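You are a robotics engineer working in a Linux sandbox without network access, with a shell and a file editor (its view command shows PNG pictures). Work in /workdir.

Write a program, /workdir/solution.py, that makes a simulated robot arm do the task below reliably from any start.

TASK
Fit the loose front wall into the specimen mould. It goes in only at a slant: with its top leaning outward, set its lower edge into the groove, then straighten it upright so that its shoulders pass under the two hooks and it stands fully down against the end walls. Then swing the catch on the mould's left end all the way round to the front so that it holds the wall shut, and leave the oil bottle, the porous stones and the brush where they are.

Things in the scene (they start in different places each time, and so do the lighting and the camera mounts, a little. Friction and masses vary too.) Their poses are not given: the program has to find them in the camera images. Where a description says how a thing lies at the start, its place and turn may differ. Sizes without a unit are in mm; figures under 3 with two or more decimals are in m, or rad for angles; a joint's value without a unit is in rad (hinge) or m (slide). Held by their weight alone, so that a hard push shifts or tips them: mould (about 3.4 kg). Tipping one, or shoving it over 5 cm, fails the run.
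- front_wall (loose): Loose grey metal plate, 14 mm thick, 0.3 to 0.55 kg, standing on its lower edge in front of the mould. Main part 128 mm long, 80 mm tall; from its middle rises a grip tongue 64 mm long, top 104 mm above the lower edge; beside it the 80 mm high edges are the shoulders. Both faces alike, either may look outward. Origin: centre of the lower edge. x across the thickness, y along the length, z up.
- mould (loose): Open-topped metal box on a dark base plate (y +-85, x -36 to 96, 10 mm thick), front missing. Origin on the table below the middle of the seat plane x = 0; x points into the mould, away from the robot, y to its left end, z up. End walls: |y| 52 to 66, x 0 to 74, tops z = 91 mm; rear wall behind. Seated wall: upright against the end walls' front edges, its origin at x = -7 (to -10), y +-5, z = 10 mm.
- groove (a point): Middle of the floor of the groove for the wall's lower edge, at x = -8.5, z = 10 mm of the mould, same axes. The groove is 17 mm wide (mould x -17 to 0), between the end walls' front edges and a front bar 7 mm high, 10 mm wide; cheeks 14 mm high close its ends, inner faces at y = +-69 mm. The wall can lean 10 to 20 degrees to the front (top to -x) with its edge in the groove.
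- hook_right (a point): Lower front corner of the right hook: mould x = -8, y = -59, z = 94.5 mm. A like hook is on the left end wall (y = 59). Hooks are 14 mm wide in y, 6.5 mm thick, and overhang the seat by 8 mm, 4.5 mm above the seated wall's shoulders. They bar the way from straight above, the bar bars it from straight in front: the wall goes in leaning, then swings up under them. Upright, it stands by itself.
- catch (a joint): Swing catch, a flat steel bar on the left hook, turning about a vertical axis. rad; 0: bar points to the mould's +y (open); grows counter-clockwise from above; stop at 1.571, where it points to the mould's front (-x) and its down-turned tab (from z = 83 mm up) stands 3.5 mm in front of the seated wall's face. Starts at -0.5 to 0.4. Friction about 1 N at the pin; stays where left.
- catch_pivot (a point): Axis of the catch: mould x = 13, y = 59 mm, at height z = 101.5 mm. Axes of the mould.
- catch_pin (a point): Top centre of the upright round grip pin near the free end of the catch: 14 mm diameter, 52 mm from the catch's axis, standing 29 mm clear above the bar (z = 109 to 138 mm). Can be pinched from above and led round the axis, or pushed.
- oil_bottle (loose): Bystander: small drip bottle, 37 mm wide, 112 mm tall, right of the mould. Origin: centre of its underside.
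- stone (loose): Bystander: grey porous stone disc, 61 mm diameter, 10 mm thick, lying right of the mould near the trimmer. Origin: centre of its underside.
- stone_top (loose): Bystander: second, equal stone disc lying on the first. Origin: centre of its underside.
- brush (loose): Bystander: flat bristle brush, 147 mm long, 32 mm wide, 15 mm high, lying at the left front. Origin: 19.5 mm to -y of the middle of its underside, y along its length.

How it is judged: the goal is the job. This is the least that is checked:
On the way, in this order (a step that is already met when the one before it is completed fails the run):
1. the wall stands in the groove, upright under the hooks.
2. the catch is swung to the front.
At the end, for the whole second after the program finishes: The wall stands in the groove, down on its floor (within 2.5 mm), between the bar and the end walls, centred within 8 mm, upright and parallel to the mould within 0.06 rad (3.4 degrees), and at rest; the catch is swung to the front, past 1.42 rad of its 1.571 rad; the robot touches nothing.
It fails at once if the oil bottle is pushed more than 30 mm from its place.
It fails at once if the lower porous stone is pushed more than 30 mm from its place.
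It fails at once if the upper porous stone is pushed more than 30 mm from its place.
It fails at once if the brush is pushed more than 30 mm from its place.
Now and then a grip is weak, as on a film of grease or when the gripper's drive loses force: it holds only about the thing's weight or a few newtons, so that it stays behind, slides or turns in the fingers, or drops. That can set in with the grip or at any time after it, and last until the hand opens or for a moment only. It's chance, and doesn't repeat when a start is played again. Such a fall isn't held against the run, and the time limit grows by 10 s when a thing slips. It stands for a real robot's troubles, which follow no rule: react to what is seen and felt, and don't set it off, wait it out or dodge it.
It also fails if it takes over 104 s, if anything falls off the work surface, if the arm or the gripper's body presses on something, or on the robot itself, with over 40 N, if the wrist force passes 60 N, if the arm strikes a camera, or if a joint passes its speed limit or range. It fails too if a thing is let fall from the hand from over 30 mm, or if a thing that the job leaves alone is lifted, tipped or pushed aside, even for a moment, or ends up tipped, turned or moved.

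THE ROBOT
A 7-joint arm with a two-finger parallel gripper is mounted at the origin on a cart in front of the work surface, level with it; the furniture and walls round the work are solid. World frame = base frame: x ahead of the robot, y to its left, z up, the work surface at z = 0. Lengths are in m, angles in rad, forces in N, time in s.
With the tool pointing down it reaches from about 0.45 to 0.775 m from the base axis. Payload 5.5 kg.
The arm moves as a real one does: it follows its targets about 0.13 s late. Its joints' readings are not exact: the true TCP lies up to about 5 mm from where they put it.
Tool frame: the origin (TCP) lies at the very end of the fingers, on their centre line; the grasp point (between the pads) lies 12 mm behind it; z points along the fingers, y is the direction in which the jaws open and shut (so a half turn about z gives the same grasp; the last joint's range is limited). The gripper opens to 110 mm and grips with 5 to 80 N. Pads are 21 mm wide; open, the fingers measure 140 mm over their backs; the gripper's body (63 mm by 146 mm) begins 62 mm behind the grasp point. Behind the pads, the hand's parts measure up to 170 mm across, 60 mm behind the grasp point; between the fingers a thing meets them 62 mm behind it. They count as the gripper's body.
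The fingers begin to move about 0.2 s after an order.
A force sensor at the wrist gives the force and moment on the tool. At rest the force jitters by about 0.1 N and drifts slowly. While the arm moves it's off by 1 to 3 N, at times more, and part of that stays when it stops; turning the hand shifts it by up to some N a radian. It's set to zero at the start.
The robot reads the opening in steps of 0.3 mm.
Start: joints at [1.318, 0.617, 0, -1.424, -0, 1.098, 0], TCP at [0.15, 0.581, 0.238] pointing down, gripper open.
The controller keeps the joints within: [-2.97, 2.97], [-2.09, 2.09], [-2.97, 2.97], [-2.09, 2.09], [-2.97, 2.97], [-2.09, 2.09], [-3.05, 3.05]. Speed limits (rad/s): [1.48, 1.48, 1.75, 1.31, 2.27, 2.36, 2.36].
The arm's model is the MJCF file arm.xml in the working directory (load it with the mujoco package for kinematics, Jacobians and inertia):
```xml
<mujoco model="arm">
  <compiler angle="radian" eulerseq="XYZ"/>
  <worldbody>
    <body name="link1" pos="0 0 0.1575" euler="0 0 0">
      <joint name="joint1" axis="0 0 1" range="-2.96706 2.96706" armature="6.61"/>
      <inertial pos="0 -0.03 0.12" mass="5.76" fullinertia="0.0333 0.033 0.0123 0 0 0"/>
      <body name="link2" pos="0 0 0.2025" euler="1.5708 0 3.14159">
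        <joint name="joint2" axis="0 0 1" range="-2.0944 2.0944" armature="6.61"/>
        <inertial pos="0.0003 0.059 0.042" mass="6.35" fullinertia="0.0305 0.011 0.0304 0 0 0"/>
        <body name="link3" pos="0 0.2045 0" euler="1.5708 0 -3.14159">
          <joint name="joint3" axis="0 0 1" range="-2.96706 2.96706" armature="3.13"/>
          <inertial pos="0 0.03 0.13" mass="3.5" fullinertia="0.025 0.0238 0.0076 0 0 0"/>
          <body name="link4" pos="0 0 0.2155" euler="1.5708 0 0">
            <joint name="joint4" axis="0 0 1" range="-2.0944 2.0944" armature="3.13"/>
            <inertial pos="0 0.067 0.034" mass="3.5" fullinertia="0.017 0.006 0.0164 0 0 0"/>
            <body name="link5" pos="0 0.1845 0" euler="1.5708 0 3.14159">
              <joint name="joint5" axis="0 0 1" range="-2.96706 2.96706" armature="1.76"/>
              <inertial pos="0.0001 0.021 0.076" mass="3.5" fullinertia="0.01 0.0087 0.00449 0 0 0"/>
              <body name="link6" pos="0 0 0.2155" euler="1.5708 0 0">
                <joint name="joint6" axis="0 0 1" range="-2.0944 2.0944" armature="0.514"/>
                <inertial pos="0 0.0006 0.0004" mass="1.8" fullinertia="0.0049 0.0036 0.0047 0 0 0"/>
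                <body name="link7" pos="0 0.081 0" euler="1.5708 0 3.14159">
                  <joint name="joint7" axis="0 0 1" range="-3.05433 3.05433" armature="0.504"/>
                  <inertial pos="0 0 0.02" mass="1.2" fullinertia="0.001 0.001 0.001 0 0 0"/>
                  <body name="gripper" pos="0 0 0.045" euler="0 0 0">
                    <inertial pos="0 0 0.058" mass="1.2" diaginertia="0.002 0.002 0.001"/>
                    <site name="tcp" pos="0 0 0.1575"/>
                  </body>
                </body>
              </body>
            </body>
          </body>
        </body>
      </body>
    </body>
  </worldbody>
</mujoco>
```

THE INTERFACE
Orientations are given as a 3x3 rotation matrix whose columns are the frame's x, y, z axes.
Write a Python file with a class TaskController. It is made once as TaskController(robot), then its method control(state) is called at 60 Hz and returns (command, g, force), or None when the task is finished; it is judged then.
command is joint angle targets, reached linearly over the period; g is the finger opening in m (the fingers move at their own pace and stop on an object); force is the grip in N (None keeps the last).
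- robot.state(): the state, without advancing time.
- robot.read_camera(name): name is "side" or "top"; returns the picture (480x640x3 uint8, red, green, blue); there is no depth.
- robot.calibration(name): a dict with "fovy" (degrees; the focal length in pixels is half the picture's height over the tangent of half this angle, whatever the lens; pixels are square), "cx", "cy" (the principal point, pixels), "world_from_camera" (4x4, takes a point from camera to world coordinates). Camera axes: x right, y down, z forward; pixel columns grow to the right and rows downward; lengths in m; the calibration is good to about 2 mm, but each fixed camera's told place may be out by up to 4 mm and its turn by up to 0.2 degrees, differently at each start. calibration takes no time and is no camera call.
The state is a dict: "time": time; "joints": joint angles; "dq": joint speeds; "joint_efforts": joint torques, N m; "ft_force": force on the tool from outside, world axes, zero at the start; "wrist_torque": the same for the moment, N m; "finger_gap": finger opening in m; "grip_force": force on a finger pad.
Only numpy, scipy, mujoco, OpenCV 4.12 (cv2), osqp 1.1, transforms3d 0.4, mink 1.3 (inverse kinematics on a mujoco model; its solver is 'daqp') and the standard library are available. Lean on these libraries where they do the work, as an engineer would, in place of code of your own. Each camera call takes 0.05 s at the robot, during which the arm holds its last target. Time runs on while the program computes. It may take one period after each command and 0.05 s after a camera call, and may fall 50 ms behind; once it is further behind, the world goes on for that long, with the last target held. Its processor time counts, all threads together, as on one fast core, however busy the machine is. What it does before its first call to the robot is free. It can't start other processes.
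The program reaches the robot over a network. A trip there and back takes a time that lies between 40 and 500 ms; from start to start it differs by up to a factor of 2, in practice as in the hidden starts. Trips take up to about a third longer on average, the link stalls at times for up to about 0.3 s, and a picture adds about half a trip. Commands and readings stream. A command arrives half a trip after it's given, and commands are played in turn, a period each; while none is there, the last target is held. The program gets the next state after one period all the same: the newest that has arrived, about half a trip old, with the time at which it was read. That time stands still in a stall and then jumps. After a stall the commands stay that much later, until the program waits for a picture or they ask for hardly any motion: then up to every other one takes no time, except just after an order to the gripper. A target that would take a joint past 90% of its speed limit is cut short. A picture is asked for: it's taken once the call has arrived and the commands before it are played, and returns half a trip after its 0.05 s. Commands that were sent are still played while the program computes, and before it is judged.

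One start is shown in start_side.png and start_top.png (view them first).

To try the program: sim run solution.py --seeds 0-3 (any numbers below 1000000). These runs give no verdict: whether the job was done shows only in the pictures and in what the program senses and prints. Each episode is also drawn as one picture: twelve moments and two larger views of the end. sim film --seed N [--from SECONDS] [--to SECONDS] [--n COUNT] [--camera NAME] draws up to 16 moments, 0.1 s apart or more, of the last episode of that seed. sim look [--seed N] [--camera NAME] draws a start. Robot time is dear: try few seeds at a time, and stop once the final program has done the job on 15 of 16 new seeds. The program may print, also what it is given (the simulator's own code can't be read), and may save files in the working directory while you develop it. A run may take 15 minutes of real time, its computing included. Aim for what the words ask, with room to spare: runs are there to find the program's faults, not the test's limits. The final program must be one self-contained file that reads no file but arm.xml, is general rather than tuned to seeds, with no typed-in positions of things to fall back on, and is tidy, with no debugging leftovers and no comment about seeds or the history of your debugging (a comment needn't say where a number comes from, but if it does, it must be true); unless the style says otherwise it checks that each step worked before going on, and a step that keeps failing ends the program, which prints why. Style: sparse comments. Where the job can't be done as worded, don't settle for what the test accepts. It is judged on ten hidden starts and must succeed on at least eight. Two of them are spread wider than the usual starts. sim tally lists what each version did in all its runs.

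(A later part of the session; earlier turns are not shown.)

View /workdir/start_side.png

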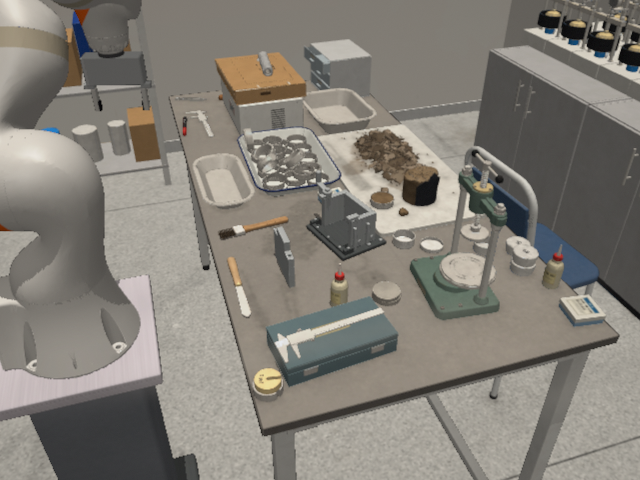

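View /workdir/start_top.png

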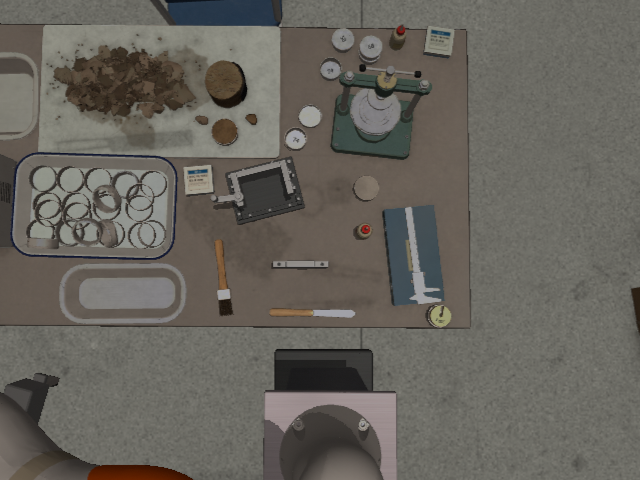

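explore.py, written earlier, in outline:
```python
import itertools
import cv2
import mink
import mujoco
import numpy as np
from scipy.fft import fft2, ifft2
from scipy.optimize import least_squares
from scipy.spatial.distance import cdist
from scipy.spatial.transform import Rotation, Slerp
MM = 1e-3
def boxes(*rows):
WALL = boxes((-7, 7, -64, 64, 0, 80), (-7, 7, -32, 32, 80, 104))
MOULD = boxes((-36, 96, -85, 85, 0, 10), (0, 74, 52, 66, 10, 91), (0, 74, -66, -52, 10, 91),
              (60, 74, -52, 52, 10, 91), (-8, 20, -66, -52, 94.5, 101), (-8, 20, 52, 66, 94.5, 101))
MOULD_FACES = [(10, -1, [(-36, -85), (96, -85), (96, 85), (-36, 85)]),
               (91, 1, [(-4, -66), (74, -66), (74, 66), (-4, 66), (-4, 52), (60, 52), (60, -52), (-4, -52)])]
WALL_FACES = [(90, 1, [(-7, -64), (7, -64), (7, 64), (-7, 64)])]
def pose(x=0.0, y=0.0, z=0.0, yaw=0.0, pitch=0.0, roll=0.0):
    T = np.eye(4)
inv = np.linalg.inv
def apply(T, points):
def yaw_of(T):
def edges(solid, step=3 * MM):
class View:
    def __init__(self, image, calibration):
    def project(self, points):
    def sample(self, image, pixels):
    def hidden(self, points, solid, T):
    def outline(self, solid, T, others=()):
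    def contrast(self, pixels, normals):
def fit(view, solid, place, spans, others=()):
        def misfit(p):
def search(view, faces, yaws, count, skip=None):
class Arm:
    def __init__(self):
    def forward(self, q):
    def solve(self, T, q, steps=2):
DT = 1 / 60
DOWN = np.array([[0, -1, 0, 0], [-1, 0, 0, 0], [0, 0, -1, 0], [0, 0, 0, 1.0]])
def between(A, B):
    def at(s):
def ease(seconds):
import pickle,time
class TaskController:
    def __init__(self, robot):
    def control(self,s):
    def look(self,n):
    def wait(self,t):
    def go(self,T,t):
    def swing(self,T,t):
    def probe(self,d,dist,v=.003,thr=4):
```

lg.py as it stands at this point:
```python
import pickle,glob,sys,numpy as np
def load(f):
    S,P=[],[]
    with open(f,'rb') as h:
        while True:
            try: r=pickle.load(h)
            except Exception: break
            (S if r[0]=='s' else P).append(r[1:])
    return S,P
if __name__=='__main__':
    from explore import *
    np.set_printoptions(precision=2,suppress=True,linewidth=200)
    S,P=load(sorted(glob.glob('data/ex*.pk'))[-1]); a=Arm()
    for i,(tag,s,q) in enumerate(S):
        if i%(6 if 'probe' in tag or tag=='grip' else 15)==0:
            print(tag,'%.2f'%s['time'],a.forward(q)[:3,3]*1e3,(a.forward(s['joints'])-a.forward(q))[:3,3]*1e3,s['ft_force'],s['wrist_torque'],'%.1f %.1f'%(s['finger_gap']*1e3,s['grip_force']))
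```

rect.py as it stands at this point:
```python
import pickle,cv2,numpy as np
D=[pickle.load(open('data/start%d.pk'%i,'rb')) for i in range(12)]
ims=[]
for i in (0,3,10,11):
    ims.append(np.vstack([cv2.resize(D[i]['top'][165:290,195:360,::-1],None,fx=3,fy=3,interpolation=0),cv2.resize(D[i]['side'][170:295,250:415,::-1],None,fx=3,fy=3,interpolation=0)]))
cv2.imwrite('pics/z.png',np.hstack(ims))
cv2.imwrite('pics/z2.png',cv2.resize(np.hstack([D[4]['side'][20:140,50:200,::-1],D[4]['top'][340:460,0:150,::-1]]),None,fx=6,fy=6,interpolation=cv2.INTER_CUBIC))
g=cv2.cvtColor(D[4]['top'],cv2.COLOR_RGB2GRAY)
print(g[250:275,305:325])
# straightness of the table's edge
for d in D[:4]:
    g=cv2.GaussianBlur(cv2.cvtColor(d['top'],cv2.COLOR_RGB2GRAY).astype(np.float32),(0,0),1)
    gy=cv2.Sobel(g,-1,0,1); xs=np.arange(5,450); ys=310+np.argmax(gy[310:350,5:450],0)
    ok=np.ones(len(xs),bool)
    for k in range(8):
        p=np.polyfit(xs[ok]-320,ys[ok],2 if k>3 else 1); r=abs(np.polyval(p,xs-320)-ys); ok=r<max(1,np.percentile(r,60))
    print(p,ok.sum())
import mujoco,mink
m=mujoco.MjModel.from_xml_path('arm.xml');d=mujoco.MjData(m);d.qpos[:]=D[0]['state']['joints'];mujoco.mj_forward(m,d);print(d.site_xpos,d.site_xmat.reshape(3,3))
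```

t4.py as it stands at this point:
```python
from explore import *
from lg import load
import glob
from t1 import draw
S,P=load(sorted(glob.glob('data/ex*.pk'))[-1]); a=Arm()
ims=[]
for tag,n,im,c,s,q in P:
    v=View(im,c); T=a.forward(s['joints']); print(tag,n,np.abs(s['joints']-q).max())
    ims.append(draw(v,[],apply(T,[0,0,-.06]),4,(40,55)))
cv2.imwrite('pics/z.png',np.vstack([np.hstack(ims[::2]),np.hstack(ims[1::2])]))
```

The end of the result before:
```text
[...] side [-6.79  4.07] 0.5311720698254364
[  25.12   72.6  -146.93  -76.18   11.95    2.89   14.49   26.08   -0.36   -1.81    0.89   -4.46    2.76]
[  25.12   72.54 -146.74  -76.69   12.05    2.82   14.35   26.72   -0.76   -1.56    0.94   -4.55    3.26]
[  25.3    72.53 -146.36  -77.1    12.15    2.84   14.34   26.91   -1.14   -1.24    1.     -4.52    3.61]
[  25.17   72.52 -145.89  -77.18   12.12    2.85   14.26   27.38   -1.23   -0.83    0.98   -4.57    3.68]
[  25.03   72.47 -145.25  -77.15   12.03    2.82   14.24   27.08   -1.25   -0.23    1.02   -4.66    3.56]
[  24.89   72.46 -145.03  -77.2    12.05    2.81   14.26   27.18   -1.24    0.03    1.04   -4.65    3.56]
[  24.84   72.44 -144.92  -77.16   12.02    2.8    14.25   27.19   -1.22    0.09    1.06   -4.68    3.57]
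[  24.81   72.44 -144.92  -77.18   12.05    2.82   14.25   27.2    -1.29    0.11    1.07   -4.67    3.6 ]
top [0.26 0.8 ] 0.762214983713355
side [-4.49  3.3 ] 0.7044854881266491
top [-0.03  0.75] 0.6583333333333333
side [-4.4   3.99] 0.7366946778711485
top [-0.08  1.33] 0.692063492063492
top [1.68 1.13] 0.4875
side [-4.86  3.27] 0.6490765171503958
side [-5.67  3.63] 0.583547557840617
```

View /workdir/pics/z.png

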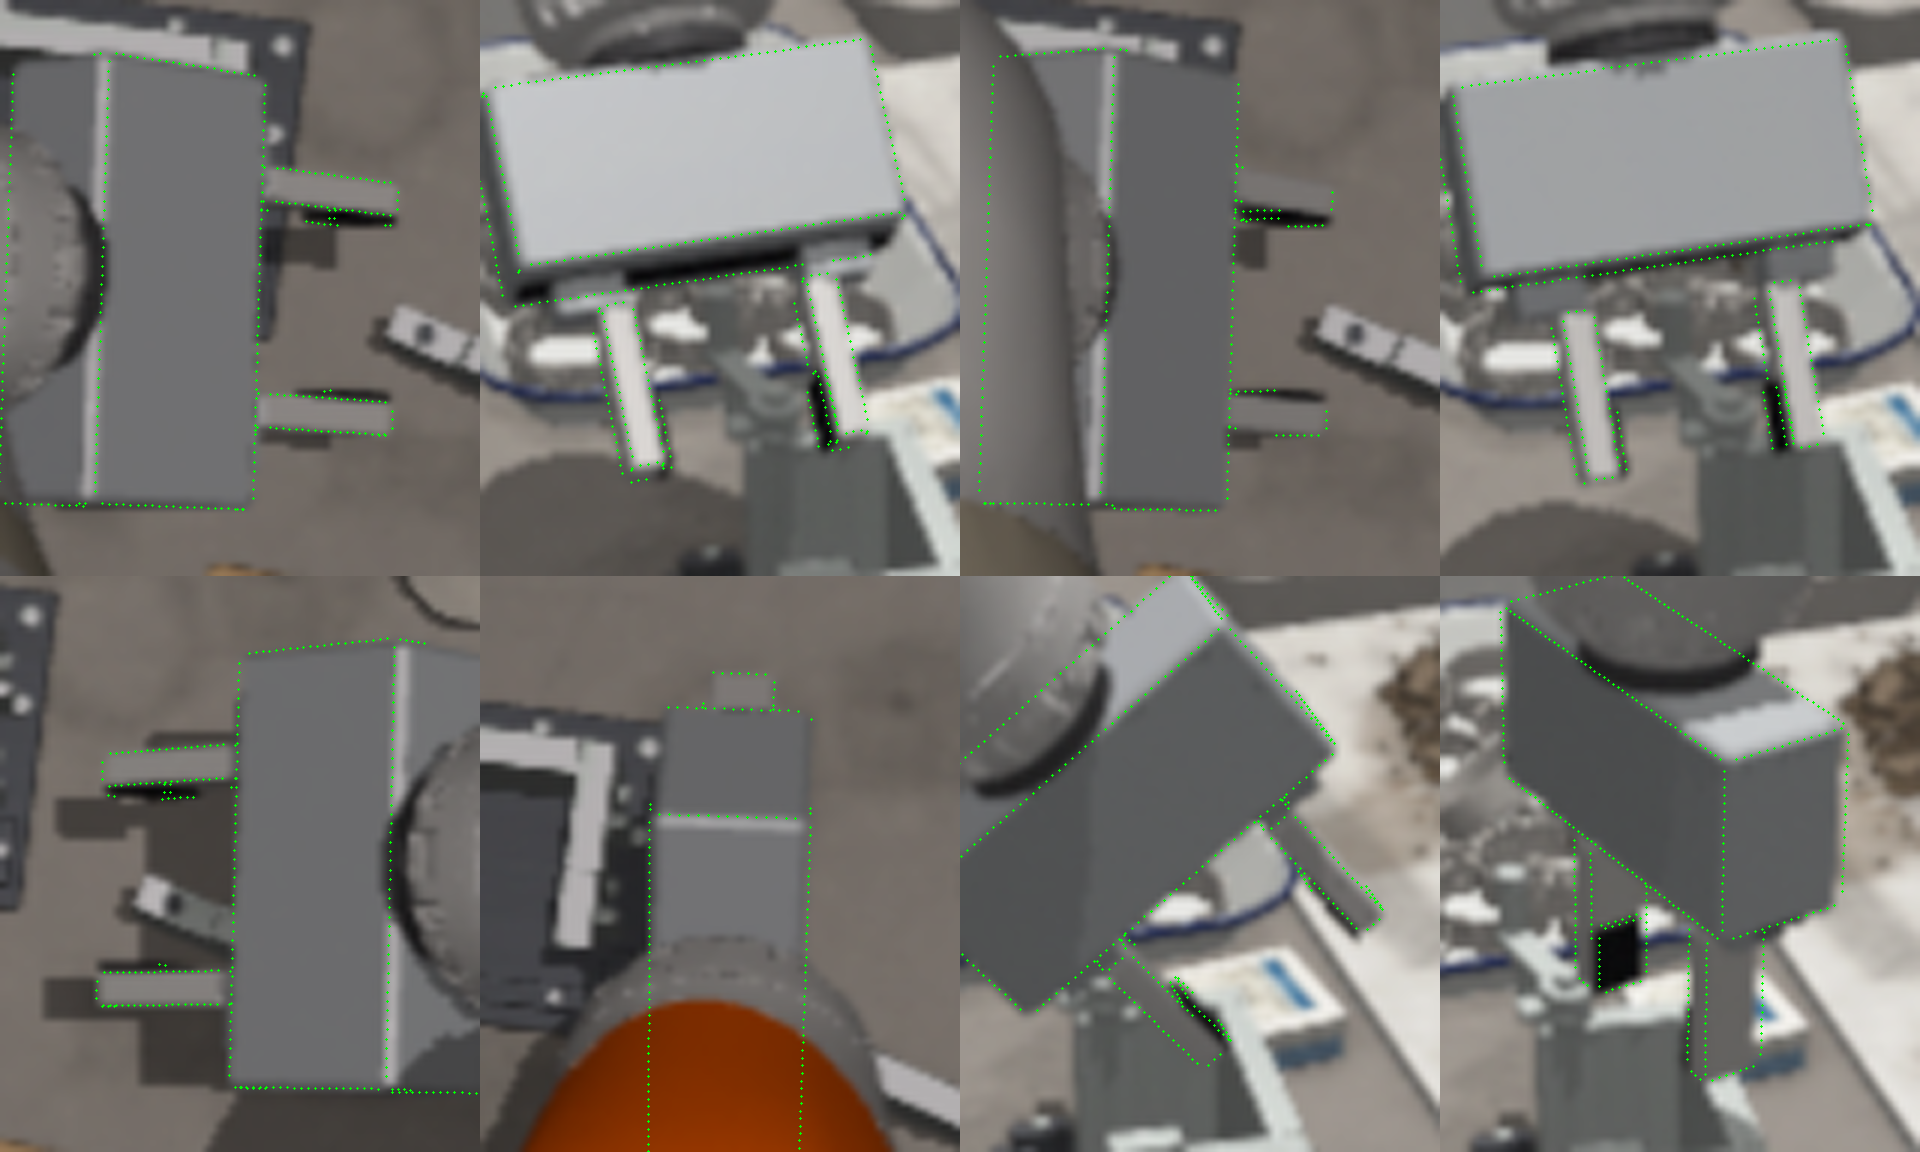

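```bash
cd /workdir; cat > t6.py <<'E'
from explore import *
import pickle
np.set_printoptions(precision=0,suppress=True)
sp=np.arange(-3,3.1,1.5)*MM; wide=np.arange(-14,14.1,2)*MM
pl=lambda T:(lambda p:T@pose(p[0],p[1],0,*p[2:]))
ims=[]
for i in range(12):
    d=pickle.load(open('data/start%d.pk'%i,'rb'))
    top,side=View(d['top'],d['ctop']),View(d['side'],d['cside'])
    M=search(top,MOULD_FACES,np.arange(-1,1.01,.05),1)[0]
    p,sc=fit(top,MOULD,pl(M),[sp,sp,[-.025,0,.025]]); M=pl(M)(p)
    p,sc2=fit(side,MOULD,pl(M),[wide,wide,[0]]); Ms=pl(M)(p)
    res=[]
    for W in search(top,WALL_FACES,np.arange(-1.55,1.6,.05),4):
        p,sc=fit(top,WALL,pl(W),[sp,sp,[-.025,0,.025]]); W=pl(W)(p)
        p,sc2=fit(side,WALL,pl(Ms@inv(M)@W),[sp,sp,[0]]); res.append((sc+sc2,W))
    W=max(res,key=lambda r:r[0])[1]
    g=np.stack(np.meshgrid(np.arange(-.25,.1,.002),np.arange(-.35,.25,.002),[.088],indexing='ij'),3)[:,:,0]
    c=top.sample(top.rgb,top.project(apply(M,g))); red=(c[...,0]>2.2*c[...,1])&(c[...,0]>2.2*c[...,2])&(c[...,0]>60)
    b=g[red].mean(0); at=between(inv(M)@W,pose(-.06))[0]
    cl=[np.linalg.norm((apply(at(s),np.c_[np.zeros(17),np.linspace(-.064,.064,17),np.zeros(17)])-b)[:,:2],axis=1).min()-.0255 for s in np.linspace(0,1,20)]
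    print(i,red.sum(),c[red].mean(0),b[:2]*1e3,(inv(M)@W)[:2,3]*1e3,'%.0f %.0f'%(cl[0]*1e3,min(cl)*1e3))
    g=np.stack(np.meshgrid(np.arange(.06,-.04,-.0003),np.arange(.14,.04,-.0003),[.109],indexing='ij'),3)[:,:,0]
    ims.append(top.sample(top.rgb,top.project(apply(M,g)))[...,::-1]*1.3)
cv2.imwrite('pics/z.png',np.vstack([np.hstack(ims[:6]),np.hstack(ims[6:])]).clip(0,255))
E
python t6.py
```

View /workdir/pics/z.png

```text
0 58 [139.  39.  31.] [-102. -220.] [-108. -107.] 30 30
1 57 [146.  44.  38.] [   9. -171.] [-113.  -47.] 92 92
2 60 [146.  41.  37.] [ -58. -188.] [-132. -126.] 68 54
3 57 [143.  42.  35.] [ -47. -194.] [-100.  -97.] 56 56
4 59 [146.  45.  38.] [ -66. -191.] [-125. -153.] 45 36
5 57 [157.  47.  40.] [ -76. -188.] [-115.  -59.] 56 56
6 48 [135.  46.  43.] [  20. -194.] [-98. -40.] 132 126
7 62 [130.  37.  32.] [   8. -242.] [ -93. -131.] 76 76
8 62 [155.  47.  38.] [ -62. -173.] [-147. -106.] 77 52
9 58 [150.  42.  36.] [ -92. -174.] [-104.  -49.] 37 37
10 55 [150.  49.  44.] [ -65. -202.] [-117.  -63.] 61 61
11 59 [131.  39.  34.] [  73. -211.] [ -85. -139.] 144 142
[ WARN:0@22.756] global loadsave.cpp:1063 imwrite_ Unsupported depth image for selected encoder is fallbacked to CV_8U.
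```

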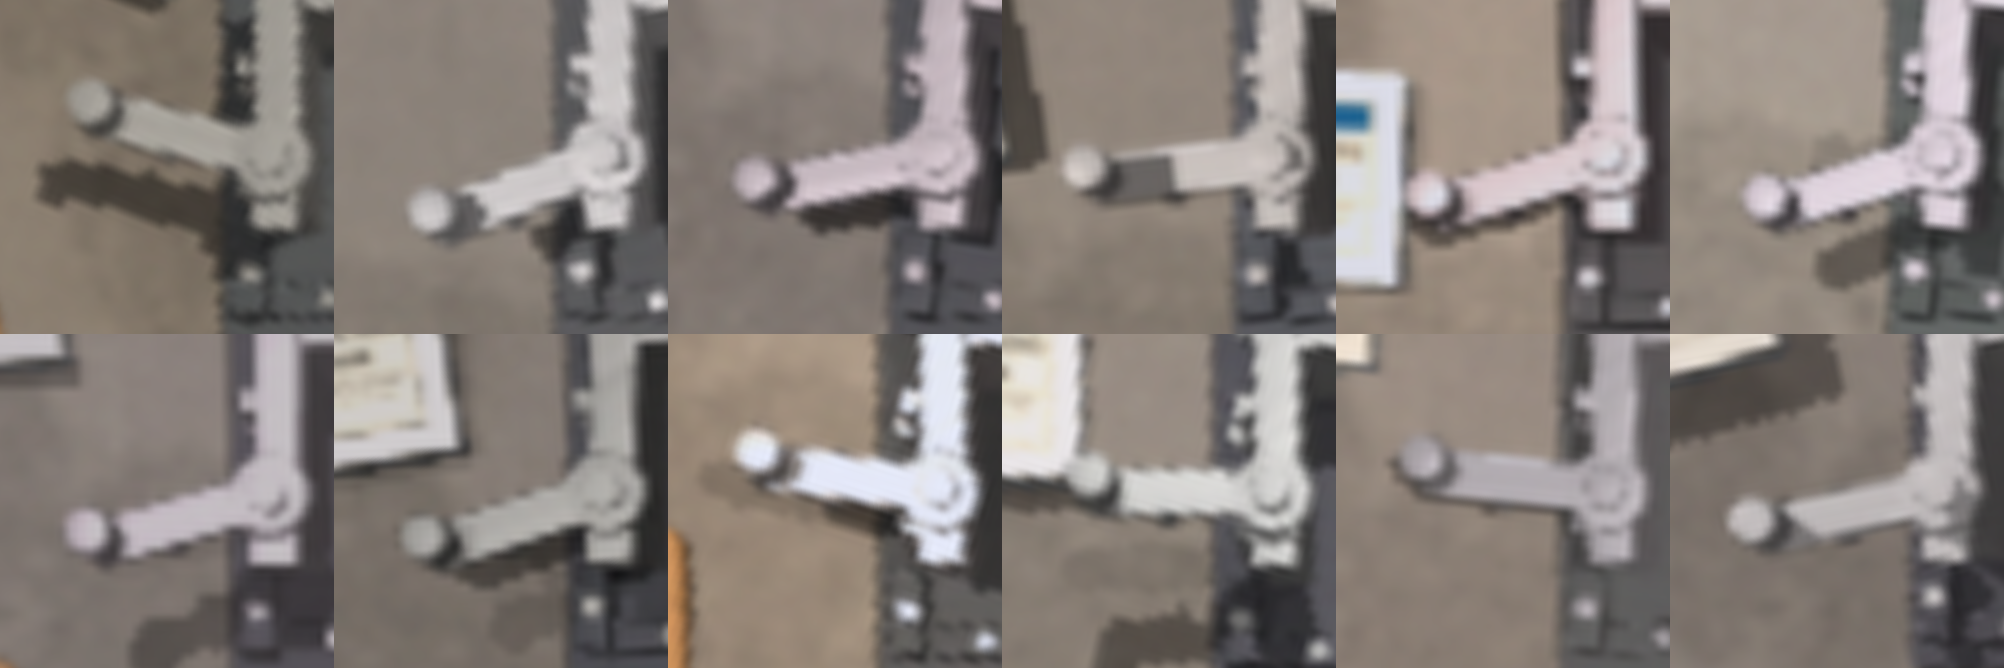

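```bash
cd /workdir; cat > solution.py <<'E'
"""Fit the front wall into the specimen mould and shut the catch.

Poses are 4x4 matrices in the world as the top camera sees it. Things are found by laying box models on the
pictures' edges. The arm is stiff and the link slow, so the wall is only ever brought into contact in a light
grip, which gives way before the force grows.
"""
import itertools

import cv2
import mink
import mujoco
import numpy as np
from numpy.linalg import inv, norm
from scipy.fft import fft2, ifft2
from scipy.optimize import least_squares
from scipy.spatial.distance import cdist
from scipy.spatial.transform import Rotation

cv2.setNumThreads(1)

MM = 1e-3
DT = 1 / 60
UP = np.array([0.0, 0.0, 1.0])

FIRM, LIGHT = 50.0, 9.0
GRIP_HEIGHT = 58 * MM  # deep enough that a wall which slides down to the table stays between the fingers
CARRY_HEIGHT = 22 * MM  # clears the brush and the mould's front bar
CLEAR_HEIGHT = 165 * MM  # clears the catch's pin
FLOOR = 10 * MM
LEAN = 0.22
CATCH_STOP = 1.571
HAND_LENGTH = 0.22  # lever from the wrist sensor to a contact near the fingertips
TRIES = 4


class Setback(Exception):
    """A step went wrong in a way that another try may mend."""


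class Failure(Exception):
    """The job cannot go on."""


def pose(x=0.0, y=0.0, z=0.0, yaw=0.0, pitch=0.0, roll=0.0):
    T = np.eye(4)
    T[:3, :3] = Rotation.from_euler('ZYX', [yaw, pitch, roll]).as_matrix()
    T[:3, 3] = x, y, z
    return T


def parts(T):
    """The inverse of pose()."""
    return np.r_[T[:3, 3], Rotation.from_matrix(T[:3, :3]).as_euler('ZYX')]


def apply(T, points):
    return np.asarray(points) @ T[:3, :3].T + T[:3, 3]


def span(reach, step):
    return np.arange(-reach, reach + step / 2, step)


def ease(seconds):
    s = np.linspace(0, 1, int(seconds / DT) + 2)[1:]
    return s * s * (3 - 2 * s)


DOWN = pose(yaw=-np.pi / 2, roll=np.pi)  # fingers down, jaws along x
GATE = pose(x=-62 * MM)  # where the wall stands clear in front of the mould's base plate
SEAT = pose(x=-7 * MM, z=FLOOR)
PIVOT = pose(13 * MM, 59 * MM)


def leaning(lean, x, z):
    """The wall in the mould, with its inner lower edge at x and its outer lower edge at z."""
    return pose(x - 7 * MM * np.cos(lean), 0, z + 7 * MM * np.sin(lean), pitch=-lean)


class Solid:
    """A union of boxes (x0, x1, y0, y1, z0, z1 in mm), with points along its creases."""

    def __init__(self, *rows):
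        self.boxes = np.array(rows, float).reshape(-1, 3, 2) * MM
        axes, step = np.eye(3), 3 * MM
        points, along = [], []
        for box, k in itertools.product(self.boxes, range(3)):
            i, j = (k + 1) % 3, (k + 2) % 3
            run = np.arange(box[k, 0] + step, box[k, 1] - 0.6 * step, step)
            for a, b in itertools.product(box[i], box[j]):
                p = np.outer(run, axes[k]) + a * axes[i] + b * axes[j]
                filled = sum(self.contains(p + s * axes[i] + t * axes[j])
                             for s, t in itertools.product((-1e-4, 1e-4), repeat=2))
                points.append(p[filled % 2 == 1])
                along.append(np.tile(axes[k], (len(points[-1]), 1)))
        self.points, self.along = np.vstack(points), np.vstack(along)

    def contains(self, points):
        p = points[:, None]
        return ((p > self.boxes[..., 0]) & (p < self.boxes[..., 1])).all(2).any(1)

    def hides(self, points, eye):
        ray = (eye - points)[:, None, :, None] + 1e-12
        t = (self.boxes + [1e-4, -1e-4] - points[:, None, :, None]) / ray
        return (np.maximum(t.min(3).max(2), 0) < t.max(3).min(2)).any(1)


WALL = Solid((-7, 7, -64, 64, 0, 80), (-7, 7, -32, 32, 80, 104))
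MOULD = Solid((-36, 96, -85, 85, 0, 10), (0, 74, 52, 66, 10, 91), (0, 74, -66, -52, 10, 91),
              (60, 74, -52, 52, 10, 91), (-8, 22, -66, -52, 94.5, 101), (-8, 22, 52, 66, 94.5, 101))
RIM = Solid((-27, -17, -69, 69, 10, 17), (-27, 0, -81, -69, 10, 24), (-27, 0, 69, 81, 10, 24))
CATCH = Solid((-7, 7, 12, 58, 102, 109), (-6, 6, 46, 58, 109, 137))
# Top faces: height, 1 if brighter than what lies round them or -1 if darker, corners counter-clockwise.
MOULD_FACES = [(10, -1, [(-36, -85), (96, -85), (96, 85), (-36, 85)]),
               (91, 1, [(-4, -66), (74, -66), (74, 66), (-4, 66), (-4, 52), (60, 52), (60, -52), (-4, -52)])]
WALL_FACES = [(90, 1, [(-7, -64), (7, -64), (7, 64), (-7, 64)])]


def hand(gap):
    g = gap / MM / 2
    return Solid((-25, 25, -72.5, 72.5, -145, -77),
                 (-12, 12, g + 3, g + 14.3, -62, -1), (-12, 12, -g - 14.3, -g - 3, -62, -1),
                 (-10.5, 10.5, g, g + 3, -27, 0), (-10.5, 10.5, -g - 3, -g, -27, 0))


class View:
    def __init__(self, image, calibration):
        self.T = np.array(calibration['world_from_camera'], float)
        self.f = image.shape[0] / 2 / np.tan(np.radians(calibration['fovy']) / 2)
        self.centre = np.array([calibration['cx'], calibration['cy']])
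        self.rgb = cv2.GaussianBlur(image.astype(np.float32), (0, 0), 0.5)

    def project(self, points):
        p = (points - self.T[:3, 3]) @ self.T[:3, :3]
        return self.f * p[..., :2] / p[..., 2:] + self.centre

    def sample(self, pixels):
        return cv2.remap(self.rgb, pixels.astype(np.float32), None, cv2.INTER_CUBIC, borderMode=cv2.BORDER_REPLICATE)

    def outline(self, solid, T, others=()):
        """The solid's crease points that can be seen, and their normals in the picture."""
        world = apply(T, solid.points)
        seen = ~np.any([other.hides(apply(inv(at), world), apply(inv(at), self.T[:3, 3]))
                        for other, at in [(solid, T), *others]], 0)
        points, along, world = solid.points[seen], solid.along[seen], world[seen]
        pixels = self.project(world)
        tangent = self.project(apply(T, points + along * MM)) - pixels
        length = norm(tangent, axis=1)
        # Of two parallel creases too close to tell apart, the upper one is kept.
        rival = (cdist(pixels, pixels) < 2) & (along @ along.T > 0) & (along[:, 2] == 0)
        keep = (length > 0.12) & ~(rival & (world[:, 2] > world[:, 2:] + 3 * MM)).any(1)
        return points[keep], tangent[keep, ::-1] * [1, -1] / length[keep, None]

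    def contrast(self, pixels, normals):
        """Strength, 0 to 1, of the edge across each point's normal; pixels holds a row of places per point."""
        half = 0.6 * normals[:, None]
        step = norm(self.sample(pixels + half) - self.sample(pixels - half), axis=2)
        return step / (step + 20)

    def snap(self, pixels, normals, width):
        """The nearest strong edge along each normal, and whether there is one."""
        shifts = span(2, 0.1)
        c = self.contrast(pixels[:, None] + shifts[:, None] * normals[:, None], normals)
        shifts, middle = shifts[1:-1], c[:, 1:-1]
        peak = (middle > c[:, :-2]) & (middle >= c[:, 2:]) & (middle > 0.2)
        merit = peak * middle * np.exp(-0.5 * (shifts / width) ** 2)
        return pixels + shifts[merit.argmax(1), None] * normals, peak.any(1)


def fit(views, solid, place, spans, others=()):
    """Lay a solid on the pictures' edges. place(*params) is its pose; spans holds each parameter's trial values.

    Returns the parameters and the share of the outline that lies on an edge."""
    trials = np.array(list(itertools.product(*spans)), float)
    poses = [place(*p) for p in trials]
    merit = 0
    for view in views:
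        points, normals = view.outline(solid, place(*trials.mean(0)), others)
        merit += view.contrast(np.stack([view.project(apply(T, points)) for T in poses], 1), normals).sum(0)
    params = trials[merit.argmax()]
    outlines = [(view, *view.outline(solid, place(*params), others)) for view in views]

    def misfit(p):
        T = place(*p)
        return np.concatenate([((view.project(apply(T, points)) - goal) * normals).sum(1)[found]
                               for (view, points, normals), (goal, found) in zip(outlines, snapped)])

    for width in (1.2, 0.8, 0.8):
        snapped = [view.snap(view.project(apply(place(*params), points)), normals, width)
                   for view, points, normals in outlines]
        if sum(found.sum() for _, found in snapped) < 10:
            return params, 0.0
        params = least_squares(misfit, params, loss='cauchy', f_scale=0.3, x_scale='jac', xtol=1e-4, ftol=1e-4).x
    return params, np.sum(np.abs(misfit(params)) < 0.5) / sum(len(found) for _, found in snapped)


def search(view, faces, yaws, count):
    """The likeliest poses of a thing that stands within the arm's reach, from the outlines of its top faces."""
    cell = 2.5 * MM
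    xs, ys = 0.30 + cell * np.arange(216), -0.35 + cell * np.arange(320)
    grid = np.stack(np.meshgrid(xs, ys, indexing='ij'), 2)
    spectra = []
    for z, sign, _ in faces:
        plane = np.dstack([grid, np.full(grid.shape[:2], z * MM)])
        gx, gy = np.gradient(cv2.GaussianBlur(view.sample(view.project(plane)).mean(2), (0, 0), 0.9))
        spectra.append(fft2(sign * (gx + 1j * gy) / np.sqrt(gx ** 2 + gy ** 2 + 9)))
    scores = []
    for yaw in yaws:
        total = 0
        for (_, _, corners), spectrum in zip(faces, spectra):
            corners = np.array(corners) @ [1, 1j] * np.exp(1j * yaw) * MM / cell
            kernel = np.zeros_like(spectrum)
            for a, b in zip(corners, np.roll(corners, -1)):
                at = np.round(np.linspace(a, b, int(abs(b - a)) + 1))
                np.add.at(kernel, (at.real.astype(int), at.imag.astype(int)), 1j * (b - a) / len(at))
            total = total + spectrum * fft2(kernel).conj()
        scores.append(ifft2(total).real)
    scores = np.array(scores)
    best, found = scores.max(0), []
    for _ in range(count):
        i, j = np.unravel_index(best.argmax(), best.shape)
        found.append(pose(xs[i], ys[j], 0, yaws[scores[:, i, j].argmax()]))
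        best[norm(grid - grid[i, j], axis=2) < 0.035] = -np.inf
    return found


def fit_on_table(views, solid, guess, reach=3 * MM, others=()):
    def place(x, y, yaw):
        return guess @ pose(x, y, 0, yaw)

    turns = span(0.025, 0.025) if reach < 5 * MM else [0]
    params, score = fit(views, solid, place, [span(reach, 1.5 * MM)] * 2 + [turns], others)
    return place(*params), score


class Arm:
    """Kinematics with the elbow up. offset is where the cameras see the TCP less where the joints put it."""

    def __init__(self):
        model = mujoco.MjModel.from_xml_path('arm.xml')
        self.config = mink.Configuration(model)
        self.task = mink.FrameTask('tcp', 'site', position_cost=1.0, orientation_cost=0.5)
        self.elbow = mink.PostureTask(model, cost=[0, 0, 1, 0, 0, 0, 0])
        self.elbow.set_target(np.zeros(7))
        self.limits = [mink.ConfigurationLimit(model, min_distance_from_limits=0.015)]
        self.offset = np.zeros(3)

    def forward(self, q):
        self.config.update(q)
        return pose(*self.offset) @ self.config.get_transform_frame_to_world('tcp', 'site').as_matrix()

    def solve(self, T, q, steps=2):
        self.config.update(q)
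        self.task.set_target(mink.SE3.from_matrix(pose(*-self.offset) @ T))
        for _ in range(steps):
            v = mink.solve_ik(self.config, [self.task, self.elbow], 1.0, 'daqp', damping=1e-6, limits=self.limits)
            self.config.integrate_inplace(v / max(1.0, np.abs(v).max() / 0.3), 1.0)
        return self.config.q.copy()

    def solve_afresh(self, T):
        """Joints for a far pose, or None if it is out of reach."""
        bearing = np.arctan2(T[1, 3], T[0, 3])
        twist = (np.arctan2(T[1, 0], -T[0, 0]) + bearing + np.pi) % (2 * np.pi) - np.pi
        q = self.solve(T, np.array([bearing, 0.7, 0, -1.6, 0, 0.85, np.clip(twist, -3, 3)]), 15)
        return q if np.abs(self.forward(q) - T).max() < 0.5 * MM else None


class TaskController:
    def __init__(self, robot):
        self.arm = Arm()
        self.robot = robot
        self.state = robot.state()
        self.q = np.array(self.state['joints'])
        self.tool = self.arm.forward(self.q)
        self.gap, self.grip = self.state['finger_gap'], LIGHT
        self.side_shift = np.zeros(3)
        self.mould = self.wall = self.catch = self.grasp = None
        self.seated = False
        self.empty_load = 0.0
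        self.steps = self.job()

    def control(self, state):
        self.state = state
        try:
            next(self.steps)
        except StopIteration:
            return None
        except Failure as why:
            print('Giving up:', why)
            return None
        return self.q, self.gap, self.grip

    def job(self):
        self.survey()
        yield from self.register_hand()
        for _ in range(TRIES):
            yield from self.fit_wall()
            yield from self.stand_back()
            self.survey()
            if self.seated:
                break
        else:
            raise Failure('the wall would not go into its seat')
        for _ in range(TRIES):
            yield from self.swing_catch()
            yield from self.stand_back()
            self.survey()
            if self.catch > CATCH_STOP - 0.08:
                break
        else:
            raise Failure('the catch would not swing to the front')
        if not self.seated:
            raise Failure('the wall has left its seat')
        print('The wall is seated and the catch is shut.')

    # Seeing

    def look(self, name):
        view = View(self.robot.read_camera(name), self.robot.calibration(name))
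        if name == 'side':
            view.T[:3, 3] += self.side_shift
        return view

    def scenery(self):
        return [(MOULD, self.mould), (RIM, self.mould)]

    def survey(self):
        """Find the mould, the wall and the catch while the arm is out of the way."""
        top, side = self.look('top'), self.look('side')
        front = [(WALL, self.mould @ SEAT)] if self.grasp is not None else []
        guess = search(top, MOULD_FACES, span(1.0, 0.05), 1)[0]
        self.mould, score = fit_on_table([top], MOULD, guess, others=front)
        if score < 0.45:
            raise Failure('the mould cannot be found')
        if self.grasp is None:
            from_side, _ = fit_on_table([side], MOULD, self.mould, 18 * MM)
            self.side_shift = (self.mould - from_side)[:3, 3]
            side.T[:3, 3] += self.side_shift
        self.find_wall(top, side)
        (self.catch,), score = fit([top], CATCH, lambda turn: self.mould @ PIVOT @ pose(yaw=turn),
                                   [np.arange(-0.8, 1.65, 0.02)])
        if score < 0.3:
            raise Failure('the catch cannot be found')

    def find_wall(self, top, side):
        def in_mould(x, y, z, yaw, pitch):
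            return self.mould @ SEAT @ pose(x, y, z, yaw, pitch)

        found = []
        if self.grasp is not None:
            spans = [np.array([-5, -2.5, 0]) * MM, span(6 * MM, 3 * MM), np.array([0, 3.5, 7]) * MM, [0],
                     np.arange(-0.32, 0.01, 0.04)]
            params, score = fit([top, side], WALL, in_mould, spans, self.scenery())
            found.append((score, in_mould(*params)))
        if not found or found[0][0] < 0.65:
            for guess in search(top, WALL_FACES, parts(self.mould)[3] + span(1.55, 0.05), 8):
                if not MOULD.contains(apply(inv(self.mould) @ guess, [5 * MM * UP]))[0]:
                    wall, score = fit_on_table([top, side], WALL, guess, others=self.scenery())
                    found.append((score, wall))
        score, self.wall = max(found, key=lambda f: f[0], default=(0, None))
        if score < 0.55:
            raise Failure('no standing wall can be found')
        error = parts(inv(self.mould @ SEAT) @ self.wall)
        self.seated = bool(np.all(np.abs(error[:5]) < [3.5 * MM, 6.5 * MM, 3 * MM, 0.04, 0.04]))

    def register_hand(self):
        """Show the hand to both cameras to learn how far they and the joints disagree."""
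        self.gap = 60 * MM
        x, y = self.wall[:2, 3]
        yield from self.travel(pose(x + 0.03, y - 0.02, CLEAR_HEIGHT + 0.015, roll=-0.8) @ DOWN)
        yield from self.wait(0.4)
        axes, shifts = [], []
        for view in self.look('top'), self.look('side'):
            across = np.linalg.svd([self.tool[:3, 3] - view.T[:3, 3]])[2][1:]
            shift, score = fit([view], hand(self.gap), lambda *p: pose(*(p @ across)) @ self.tool,
                               [span(16 * MM, 1.6 * MM)] * 2)
            if score < 0.4:
                raise Failure('the hand cannot be found in the pictures')
            axes.append(across)
            shifts.append(shift)
        self.arm.offset = np.linalg.lstsq(np.vstack(axes), np.hstack(shifts), rcond=None)[0]
        self.tool = self.arm.forward(self.q)

    def see_held_wall(self):
        """How far the wall has slid down and turned in the fingers, its pose, and how well it was seen."""
        held = self.tool @ inv(self.grasp)
        pads = (GRIP_HEIGHT + 12 * MM) * UP

        def place(slide, roll, x):
            return held @ pose(*pads, roll=roll) @ pose(x, 0, -pads[2] - slide)

        spans = [np.arange(-10, 27, 2) * MM, span(0.2, 0.05), span(3 * MM, 1.5 * MM)]
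        others = [(hand(14 * MM), self.tool), *self.scenery()]
        params, score = fit([self.look('side')], WALL, place, spans, others)
        return params[0], params[1], place(*params), score

    # Moving and feeling

    def wait(self, seconds):
        for _ in range(int(seconds / DT)):
            yield

    def settle(self):
        """Wait until the readings have caught up with the commands."""
        for tick in range(int(1.5 / DT)):
            lag = norm((self.arm.forward(self.state['joints']) - self.tool)[:3, 3])
            if tick * DT > 0.3 and lag < 0.3 * MM:
                return
            if tick * DT > 0.8 and np.abs(self.state['dq']).max() < 0.005:
                return
            yield

    def aim(self, T):
        self.tool = T
        self.q = self.arm.solve(T, self.q)

    def travel(self, T):
        """Move in joint space, above the things on the table."""
        start, goal = self.q, self.arm.solve_afresh(T)
        if goal is None:
            raise Failure('a pose is out of reach')
        for s in ease(max(1.0, np.max(np.abs(goal - start) / [0.6, 0.5, 0.6, 0.5, 0.9, 0.9, 1.2]))):
            self.q = start + s * (goal - start)
            yield
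        self.tool = T

    def follow(self, path, seconds, check=None):
        for s in ease(seconds):
            self.aim(path(s))
            yield
            if check:
                check()

    def move(self, T, seconds, check=None):
        start = self.tool
        turn = Rotation.from_matrix(T[:3, :3] @ start[:3, :3].T).as_rotvec()

        def path(s):
            at = start + s * (T - start)
            at[:3, :3] = Rotation.from_rotvec(s * turn).as_matrix() @ start[:3, :3]
            return at

        yield from self.follow(path, seconds, check)

    def rise(self, height, seconds=1.0, check=None):
        yield from self.move(pose(z=height - self.tool[2, 3]) @ self.tool, seconds, check)

    def resistance(self, direction):
        """The force against a direction. Sideways the moment tells it with less noise."""
        if abs(direction[2]) > 0.5:
            return -self.state['ft_force'] @ direction
        return self.state['wrist_torque'] @ np.cross(UP, direction) / HAND_LENGTH

    def probe(self, direction, distance, speed, force, rest=None):
        """Creep until something resists. Returns the tool's pose at that reading, or None."""
        if rest is None:
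            yield from self.settle()
            rest = self.resistance(direction)
        moving = int(distance / speed / DT)
        for tick in range(moving + int(0.6 / DT)):
            if self.resistance(direction) - rest > force:
                return self.arm.forward(self.state['joints'])
            if tick < moving:
                self.aim(pose(*direction * speed * DT) @ self.tool)
            yield
        return None

    def check_free(self):
        if norm(self.state['ft_force'][:2]) > 12 or self.state['ft_force'][2] > 30:
            raise Setback('the hand met an obstacle')

    def check_grip(self):
        if self.state['grip_force'] < 0.8 * FIRM or abs(self.state['finger_gap'] - 14 * MM) > 1.5 * MM:
            raise Setback('the grip has failed')
        self.check_free()

    def jaws(self, gap, grip, seconds):
        start, self.grip = min(self.gap, self.state['finger_gap']), grip
        start = max(start, 12 * MM)
        for s in ease(seconds):
            self.gap = start + s * (gap - start)
            yield

    def close(self):
        yield from self.jaws(12 * MM, FIRM, 0.5)
        self.gap = 0.0
        for _ in range(int(1.5 / DT)):
            yield
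            if self.state['grip_force'] > 0.8 * FIRM and self.state['finger_gap'] < 15 * MM:
                break
        yield from self.wait(0.1)

    def release(self, gap):
        yield from self.jaws(gap, LIGHT, 0.3)
        for _ in range(int(2.0 / DT)):
            if self.state['finger_gap'] > gap - 3 * MM:
                return
            yield
        raise Failure('the hand does not open')

    def stand_back(self):
        yield from self.rise(CLEAR_HEIGHT)
        bearing = np.arctan2(self.mould[1, 3], self.mould[0, 3]) + 0.6
        yield from self.travel(pose(yaw=bearing) @ pose(0.5, 0, 0.23) @ self.free_twist(bearing))
        yield from self.wait(0.2)

    def free_twist(self, bearing):
        """The tool pointing down, with the last joint left near its present angle."""
        return pose(yaw=-np.pi / 2 - np.clip(self.q[6], -2.8, 2.8)) @ DOWN

    # The wall

    def fit_wall(self):
        try:
            yield from self.pick()
            yield from self.carry()
            yield from self.insert()
        except Setback as why:
            print(f"{self.state['time']:.1f} s: {why}; setting the wall down to start again")
            yield from self.set_down()
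        yield from self.release(30 * MM)

    def choose_grasp(self):
        """Straight from above, or turned about the jaws' axis if the wall is too near the base for that."""
        for tilt in 0, -0.12, 0.12, -0.24, 0.24, -0.36, 0.36:
            grasp = pose(z=GRIP_HEIGHT + 12 * MM, roll=tilt) @ pose(z=-12 * MM) @ DOWN
            stops = [self.wall, pose(z=CARRY_HEIGHT) @ self.wall, self.mould @ GATE,
                     self.mould @ leaning(LEAN, -5 * MM, CARRY_HEIGHT)]
            if all(self.arm.solve_afresh(wall @ grasp) is not None for wall in stops):
                return grasp
        raise Failure('the wall is out of reach')

    def pick(self):
        self.grasp = self.choose_grasp()
        self.gap = 40 * MM
        yield from self.travel(self.wall @ pose(z=CLEAR_HEIGHT - GRIP_HEIGHT - 0.01) @ self.grasp)
        yield from self.move(self.wall @ self.grasp, 1.5, self.check_free)
        yield from self.settle()
        self.empty_load = self.resistance(-UP)
        yield from self.close()
        self.check_grip()
        if self.over_mould():
            raise Setback('the wall is not in its seat')
        yield from self.rise(self.tool[2, 3] + CARRY_HEIGHT, 0.8, self.check_grip)
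        yield from self.check_hold()

    def held_in_mould(self):
        return parts(inv(self.mould) @ self.tool @ inv(self.grasp))

    def over_mould(self):
        x, y = self.held_in_mould()[:2]
        return x > -48 * MM and abs(y) < 0.03

    def check_hold(self):
        yield from self.wait(0.35)
        slide, roll, _, score = self.see_held_wall()
        if score < 0.35 or abs(slide) > 3.5 * MM or abs(roll) > 0.05:
            raise Setback('the wall has slipped in the fingers')

    def carry(self):
        start = self.held_in_mould()
        shift = parts(pose(z=CARRY_HEIGHT) @ GATE) - start

        def path(s):
            # Sideways first, away from the things to the right of the mould.
            return self.mould @ pose(*start + shift * [s, s * (2 - s), s, s, s, s]) @ self.grasp

        yield from self.follow(path, 0.6 + norm(shift[:2]) / 0.07, self.check_grip)
        yield from self.check_hold()
        yield from self.move(self.holding(LEAN, -5 * MM, CARRY_HEIGHT), 1.8, self.check_grip)
        yield from self.check_hold()

    def holding(self, lean, x, z):
        return self.mould @ leaning(lean, x, z) @ self.grasp

    def insert(self):
        inward = self.mould[:3, 0]
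        self.grip = LIGHT
        start = self.tool
        touch = yield from self.probe(inward, 9 * MM, 3 * MM, 0.6)
        if touch is None:
            raise Setback('the end walls were not felt')
        x = -5 * MM + (touch - start)[:3, 3] @ inward - 0.3 * MM
        yield from self.move(self.holding(LEAN, x, CARRY_HEIGHT), 0.3)
        yield from self.move(self.holding(LEAN, x, FLOOR + 2 * MM), 1.2, self.check_free)
        start = self.tool
        yield from self.probe(-UP, 4.5 * MM, 1.5 * MM, 3.0)
        z = FLOOR + 2 * MM + (self.tool - start)[2, 3] + 0.7 * MM
        yield from self.move(self.holding(LEAN, x, z), 0.3)
        _, roll, wall, score = self.see_held_wall()
        if score < 0.35 or abs(wall[2, 3] - leaning(LEAN, x, FLOOR)[2, 3]) > 4 * MM or abs(roll) > 0.06:
            raise Setback('the wall is not down in the groove')
        yield from self.follow(lambda s: self.holding(LEAN * (1 - s), x - 0.7 * MM * s, z), 2.0, self.check_free)
        touch = yield from self.probe(inward, 4 * MM, 1.5 * MM, 3.0)
        if touch is not None:
            yield from self.move(pose(*inward * ((touch - self.tool)[:3, 3] @ inward)) @ self.tool, 0.3)

    def lower(self, floor):
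        """Bring the wall down in a light grip until it is borne."""
        self.grip = LIGHT
        yield from self.wait(0.4)
        depth = self.held_in_mould()[2] - floor + 2 * MM
        yield from self.probe(-UP, max(depth, 0), 12 * MM, 3.0, self.empty_load)

    def set_down(self):
        if self.state['grip_force'] < 1 and self.state['finger_gap'] > 25 * MM:
            return
        if self.over_mould():
            yield from self.lower(FLOOR)
            yield from self.release(21 * MM)
            yield from self.close()
            x, y, z, _, _, _ = self.held_in_mould()
            yield from self.move(self.mould @ pose(x - 1 * MM, y, z + 2 * MM, pitch=-LEAN) @ self.grasp, 1.2)
            yield from self.rise(self.tool[2, 3] + CARRY_HEIGHT)
            yield from self.move(self.mould @ pose(z=z + CARRY_HEIGHT) @ GATE @ self.grasp, 1.5)
        yield from self.lower(0.0)

    # The catch

    def swing_catch(self):
        """Set the open jaws round the pin and lead it to the stop with the trailing finger."""
        self.gap, self.grip = 30 * MM, 5.0
        lead = self.gap / 2 - 7 * MM

        def at(turn, ahead, z=119 * MM):
            return self.mould @ PIVOT @ pose(yaw=turn) @ pose(-ahead, 52 * MM, z, yaw=flip) @ DOWN

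        start, end = self.catch, max(self.catch, CATCH_STOP - 0.08)
        for flip in 0, np.pi:
            ends = [self.arm.solve_afresh(at(turn, 0)) for turn in (start, CATCH_STOP)]
            if all(q is not None for q in ends) and abs(ends[1][6] - ends[0][6]) < np.pi:
                break
        else:
            raise Failure('the catch is out of reach')
        yield from self.travel(at(start, 0, CLEAR_HEIGHT))
        try:
            yield from self.move(at(start, 0), 1.2, self.check_free)
            yield from self.move(at(start, lead), 0.5, self.check_free)
            yield from self.follow(lambda s: at(start + s * (end - start), lead), 0.5 + 1.8 * (end - start),
                                   self.check_free)
            yield from self.probe(-self.mould[:3, 1], 9 * MM, 2 * MM, 3.0)
        except Setback as why:
            print(f"{self.state['time']:.1f} s: {why} at the catch")
        back = self.tool[:3, :3] @ DOWN[:3, :3].T @ pose(yaw=flip)[:3, 0]
        yield from self.move(pose(*back * 5 * MM) @ self.tool, 0.5)
E
cat > devtail.py <<'E'


import pickle as _pk, time as _tm, sys as _sys
_fit = fit
_names = {id(WALL): 'wall', id(MOULD): 'mould', id(CATCH): 'catch'}
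_LOG = []
def fit(views, solid, place, spans, others=()):
    p, s = _fit(views, solid, place, spans, others)
    who = _sys._getframe(1).f_code.co_name
    if who != 'fit_on_table' or s > .55:
        _LOG.append('  fit %s %s %s %.2f' % (who, _names.get(id(solid), 'hand'), np.round(p * 1e3, 1), s))
    return p, s
class TaskController(TaskController):
    def __init__(self, robot):
        super().__init__(robot)
        self.f = open('data/run%d.pk' % (_tm.time_ns() // 1000), 'wb'); self.last = ''; self.top=''
    def stack(self):
        g, n = self.steps, []
        while g is not None and g.gi_frame is not None:
            n.append(g.gi_code.co_name + (':%d' % g.gi_frame.f_lineno if g.gi_code.co_name in ('insert','carry','pick','swing_catch','set_down') else '')); g = g.gi_yieldfrom
        return '/'.join(n[1:])
    def look(self, name):
        im = self.robot.read_camera(name); c = self.robot.calibration(name)
        v = View(im, c)
        if name == 'side': v.T[:3, 3] += self.side_shift
        _pk.dump(('p', self.last, name, im, dict(c, world_from_camera=v.T.copy()), dict(tool=self.tool, grasp=self.grasp, mould=self.mould, t=self.state['time'])), self.f)
        return v
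    def control(self, state):
        r = super().control(state)
        self.last = self.stack()
        for l in _LOG: print('%.1f' % state['time'], l)
        _LOG.clear()
        _pk.dump(('s', self.last, state, self.tool, self.arm.forward(state['joints']), self.mould, self.gap, self.grip), self.f); self.f.flush()
        if r is None: print('offset', np.round(self.arm.offset * 1e3, 1), 'mould', np.round(parts(self.mould)[:4] * 1e3), self.f.name)
        return r
E
cat > show.py <<'E'
import sys,glob,numpy as np
from lg import load
np.set_printoptions(precision=1,suppress=True,linewidth=200,floatmode='fixed')
f=sys.argv[1]; f=sorted(glob.glob('data/run*.pk'))[int(f)] if len(f)<4 else f
S,P=load(f)
if len(sys.argv)==2:
    import itertools
    for k,g in itertools.groupby(S,key=lambda r:r[0]):
        g=list(g); M=g[-1][4]; F=np.array([r[1]['ft_force'] for r in g])@M[:3,:3]; e=g[-1]
        print('%5.1f %-48s'%(e[1]['time'],k),'cmd',(np.linalg.inv(M)@e[2])[:3,3]*1e3,'F',F[-1],'max %.1f'%np.linalg.norm(F,axis=1).max(),'gap %.1f %.0f'%(e[1]['finger_gap']*1e3,e[1]['grip_force']))
else:
    a,b,n=float(sys.argv[2]),float(sys.argv[3]),int(sys.argv[4])
    for k,s,T,Tm,M,gap,grip in S[::n]:
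        if a<=s['time']<=b: I=np.linalg.inv(M); print('%5.2f %-36s'%(s['time'],k[-36:]),(I@T)[:3,3]*1e3,(I@Tm)[:3,3]*1e3,s['ft_force']@M[:3,:3],s['wrist_torque']@M[:3,:3]/.22,'%.1f %.0f'%(s['finger_gap']*1e3,s['grip_force']))
E
cat > t7.py <<'E'
from solution import *
import pickle,time
np.set_printoptions(precision=1,suppress=True)
class R:
    def __init__(s,d): s.d=d
    def state(s): return s.d['state']
    def read_camera(s,n): return s.d[n]
    def calibration(s,n): return s.d['c'+n]
for i in range(12):
    c=TaskController(R(pickle.load(open('data/start%d.pk'%i,'rb')))); t=time.time(); c.survey(); t1=time.time(); g=c.choose_grasp()
    print(i,parts(c.mould)[[0,1,3]]*1e3,parts(c.wall)[[0,1,3]]*1e3,'%.2f'%c.catch,c.side_shift*1e3,'%.2f %.2f'%(t1-t,time.time()-t1),g[1,2])
E
OMP_NUM_THREADS=1 python t7.py
```

```text
0 [537.6 174.2 367.8] [475.1  36.   99.9] -0.26 [-4.7  9.4  0. ] 2.08 0.03 -2.465190328815662e-32
1 [ 585.2   99.1 -192.9] [465.8  73.6 169.7] 0.39 [5.9 1.6 0. ] 1.79 0.03 -2.465190328815662e-32
2 [565.3 136.9 148.4] [ 453.4   -7.1 -301. ] 0.19 [-1.4  3.   0. ] 1.81 0.03 -2.465190328815662e-32
3 [ 586.5  138.5 -146.2] [ 474.    56.1 -464. ] 0.12 [ 1.8 -6.7  0. ] 1.70 0.03 -2.465190328815662e-32
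4 [599.  139.4 -29.8] [ 468.8  -10.7 -452.5] 0.29 [-0.5 -3.4  0. ] 1.83 0.01 -2.465190328815662e-32
5 [571.6 116.   87.7] [461.2  44.6 -75.1] 0.30 [-2.6  3.4  0. ] 1.80 0.03 -2.465190328815662e-32
6 [567.  149.   24.9] [ 470.3  105.6 -145. ] 0.29 [-3.4 -5.   0. ] 1.96 0.02 -2.465190328815662e-32
7 [586.  174.3 -64.6] [485.4  49.5 125.2] 0.33 [4.4 0.2 0. ] 1.94 0.03 -2.465190328815662e-32
8 [565.5 132.3 271.7] [452.9 -10.6 -77.2] -0.15 [-1.5  6.6  0. ] 1.83 0.02 -2.465190328815662e-32
9 [604.5 129.4 265.6] [517.8  53.  200.1] 0.01 [10.5 -1.2  0. ] 2.13 0.03 -2.465190328815662e-32
10 [575.2 142.2  70.3] [461.8  72.9 263. ] -0.12 [ 0.8 -4.9  0. ] 1.62 0.03 -2.465190328815662e-32
11 [ 534.8  177.2 -184.3] [ 425.    54.6 -391.9] 0.22 [-7.6 -7.   0. ] 1.70 0.02 -2.465190328815662e-32
```

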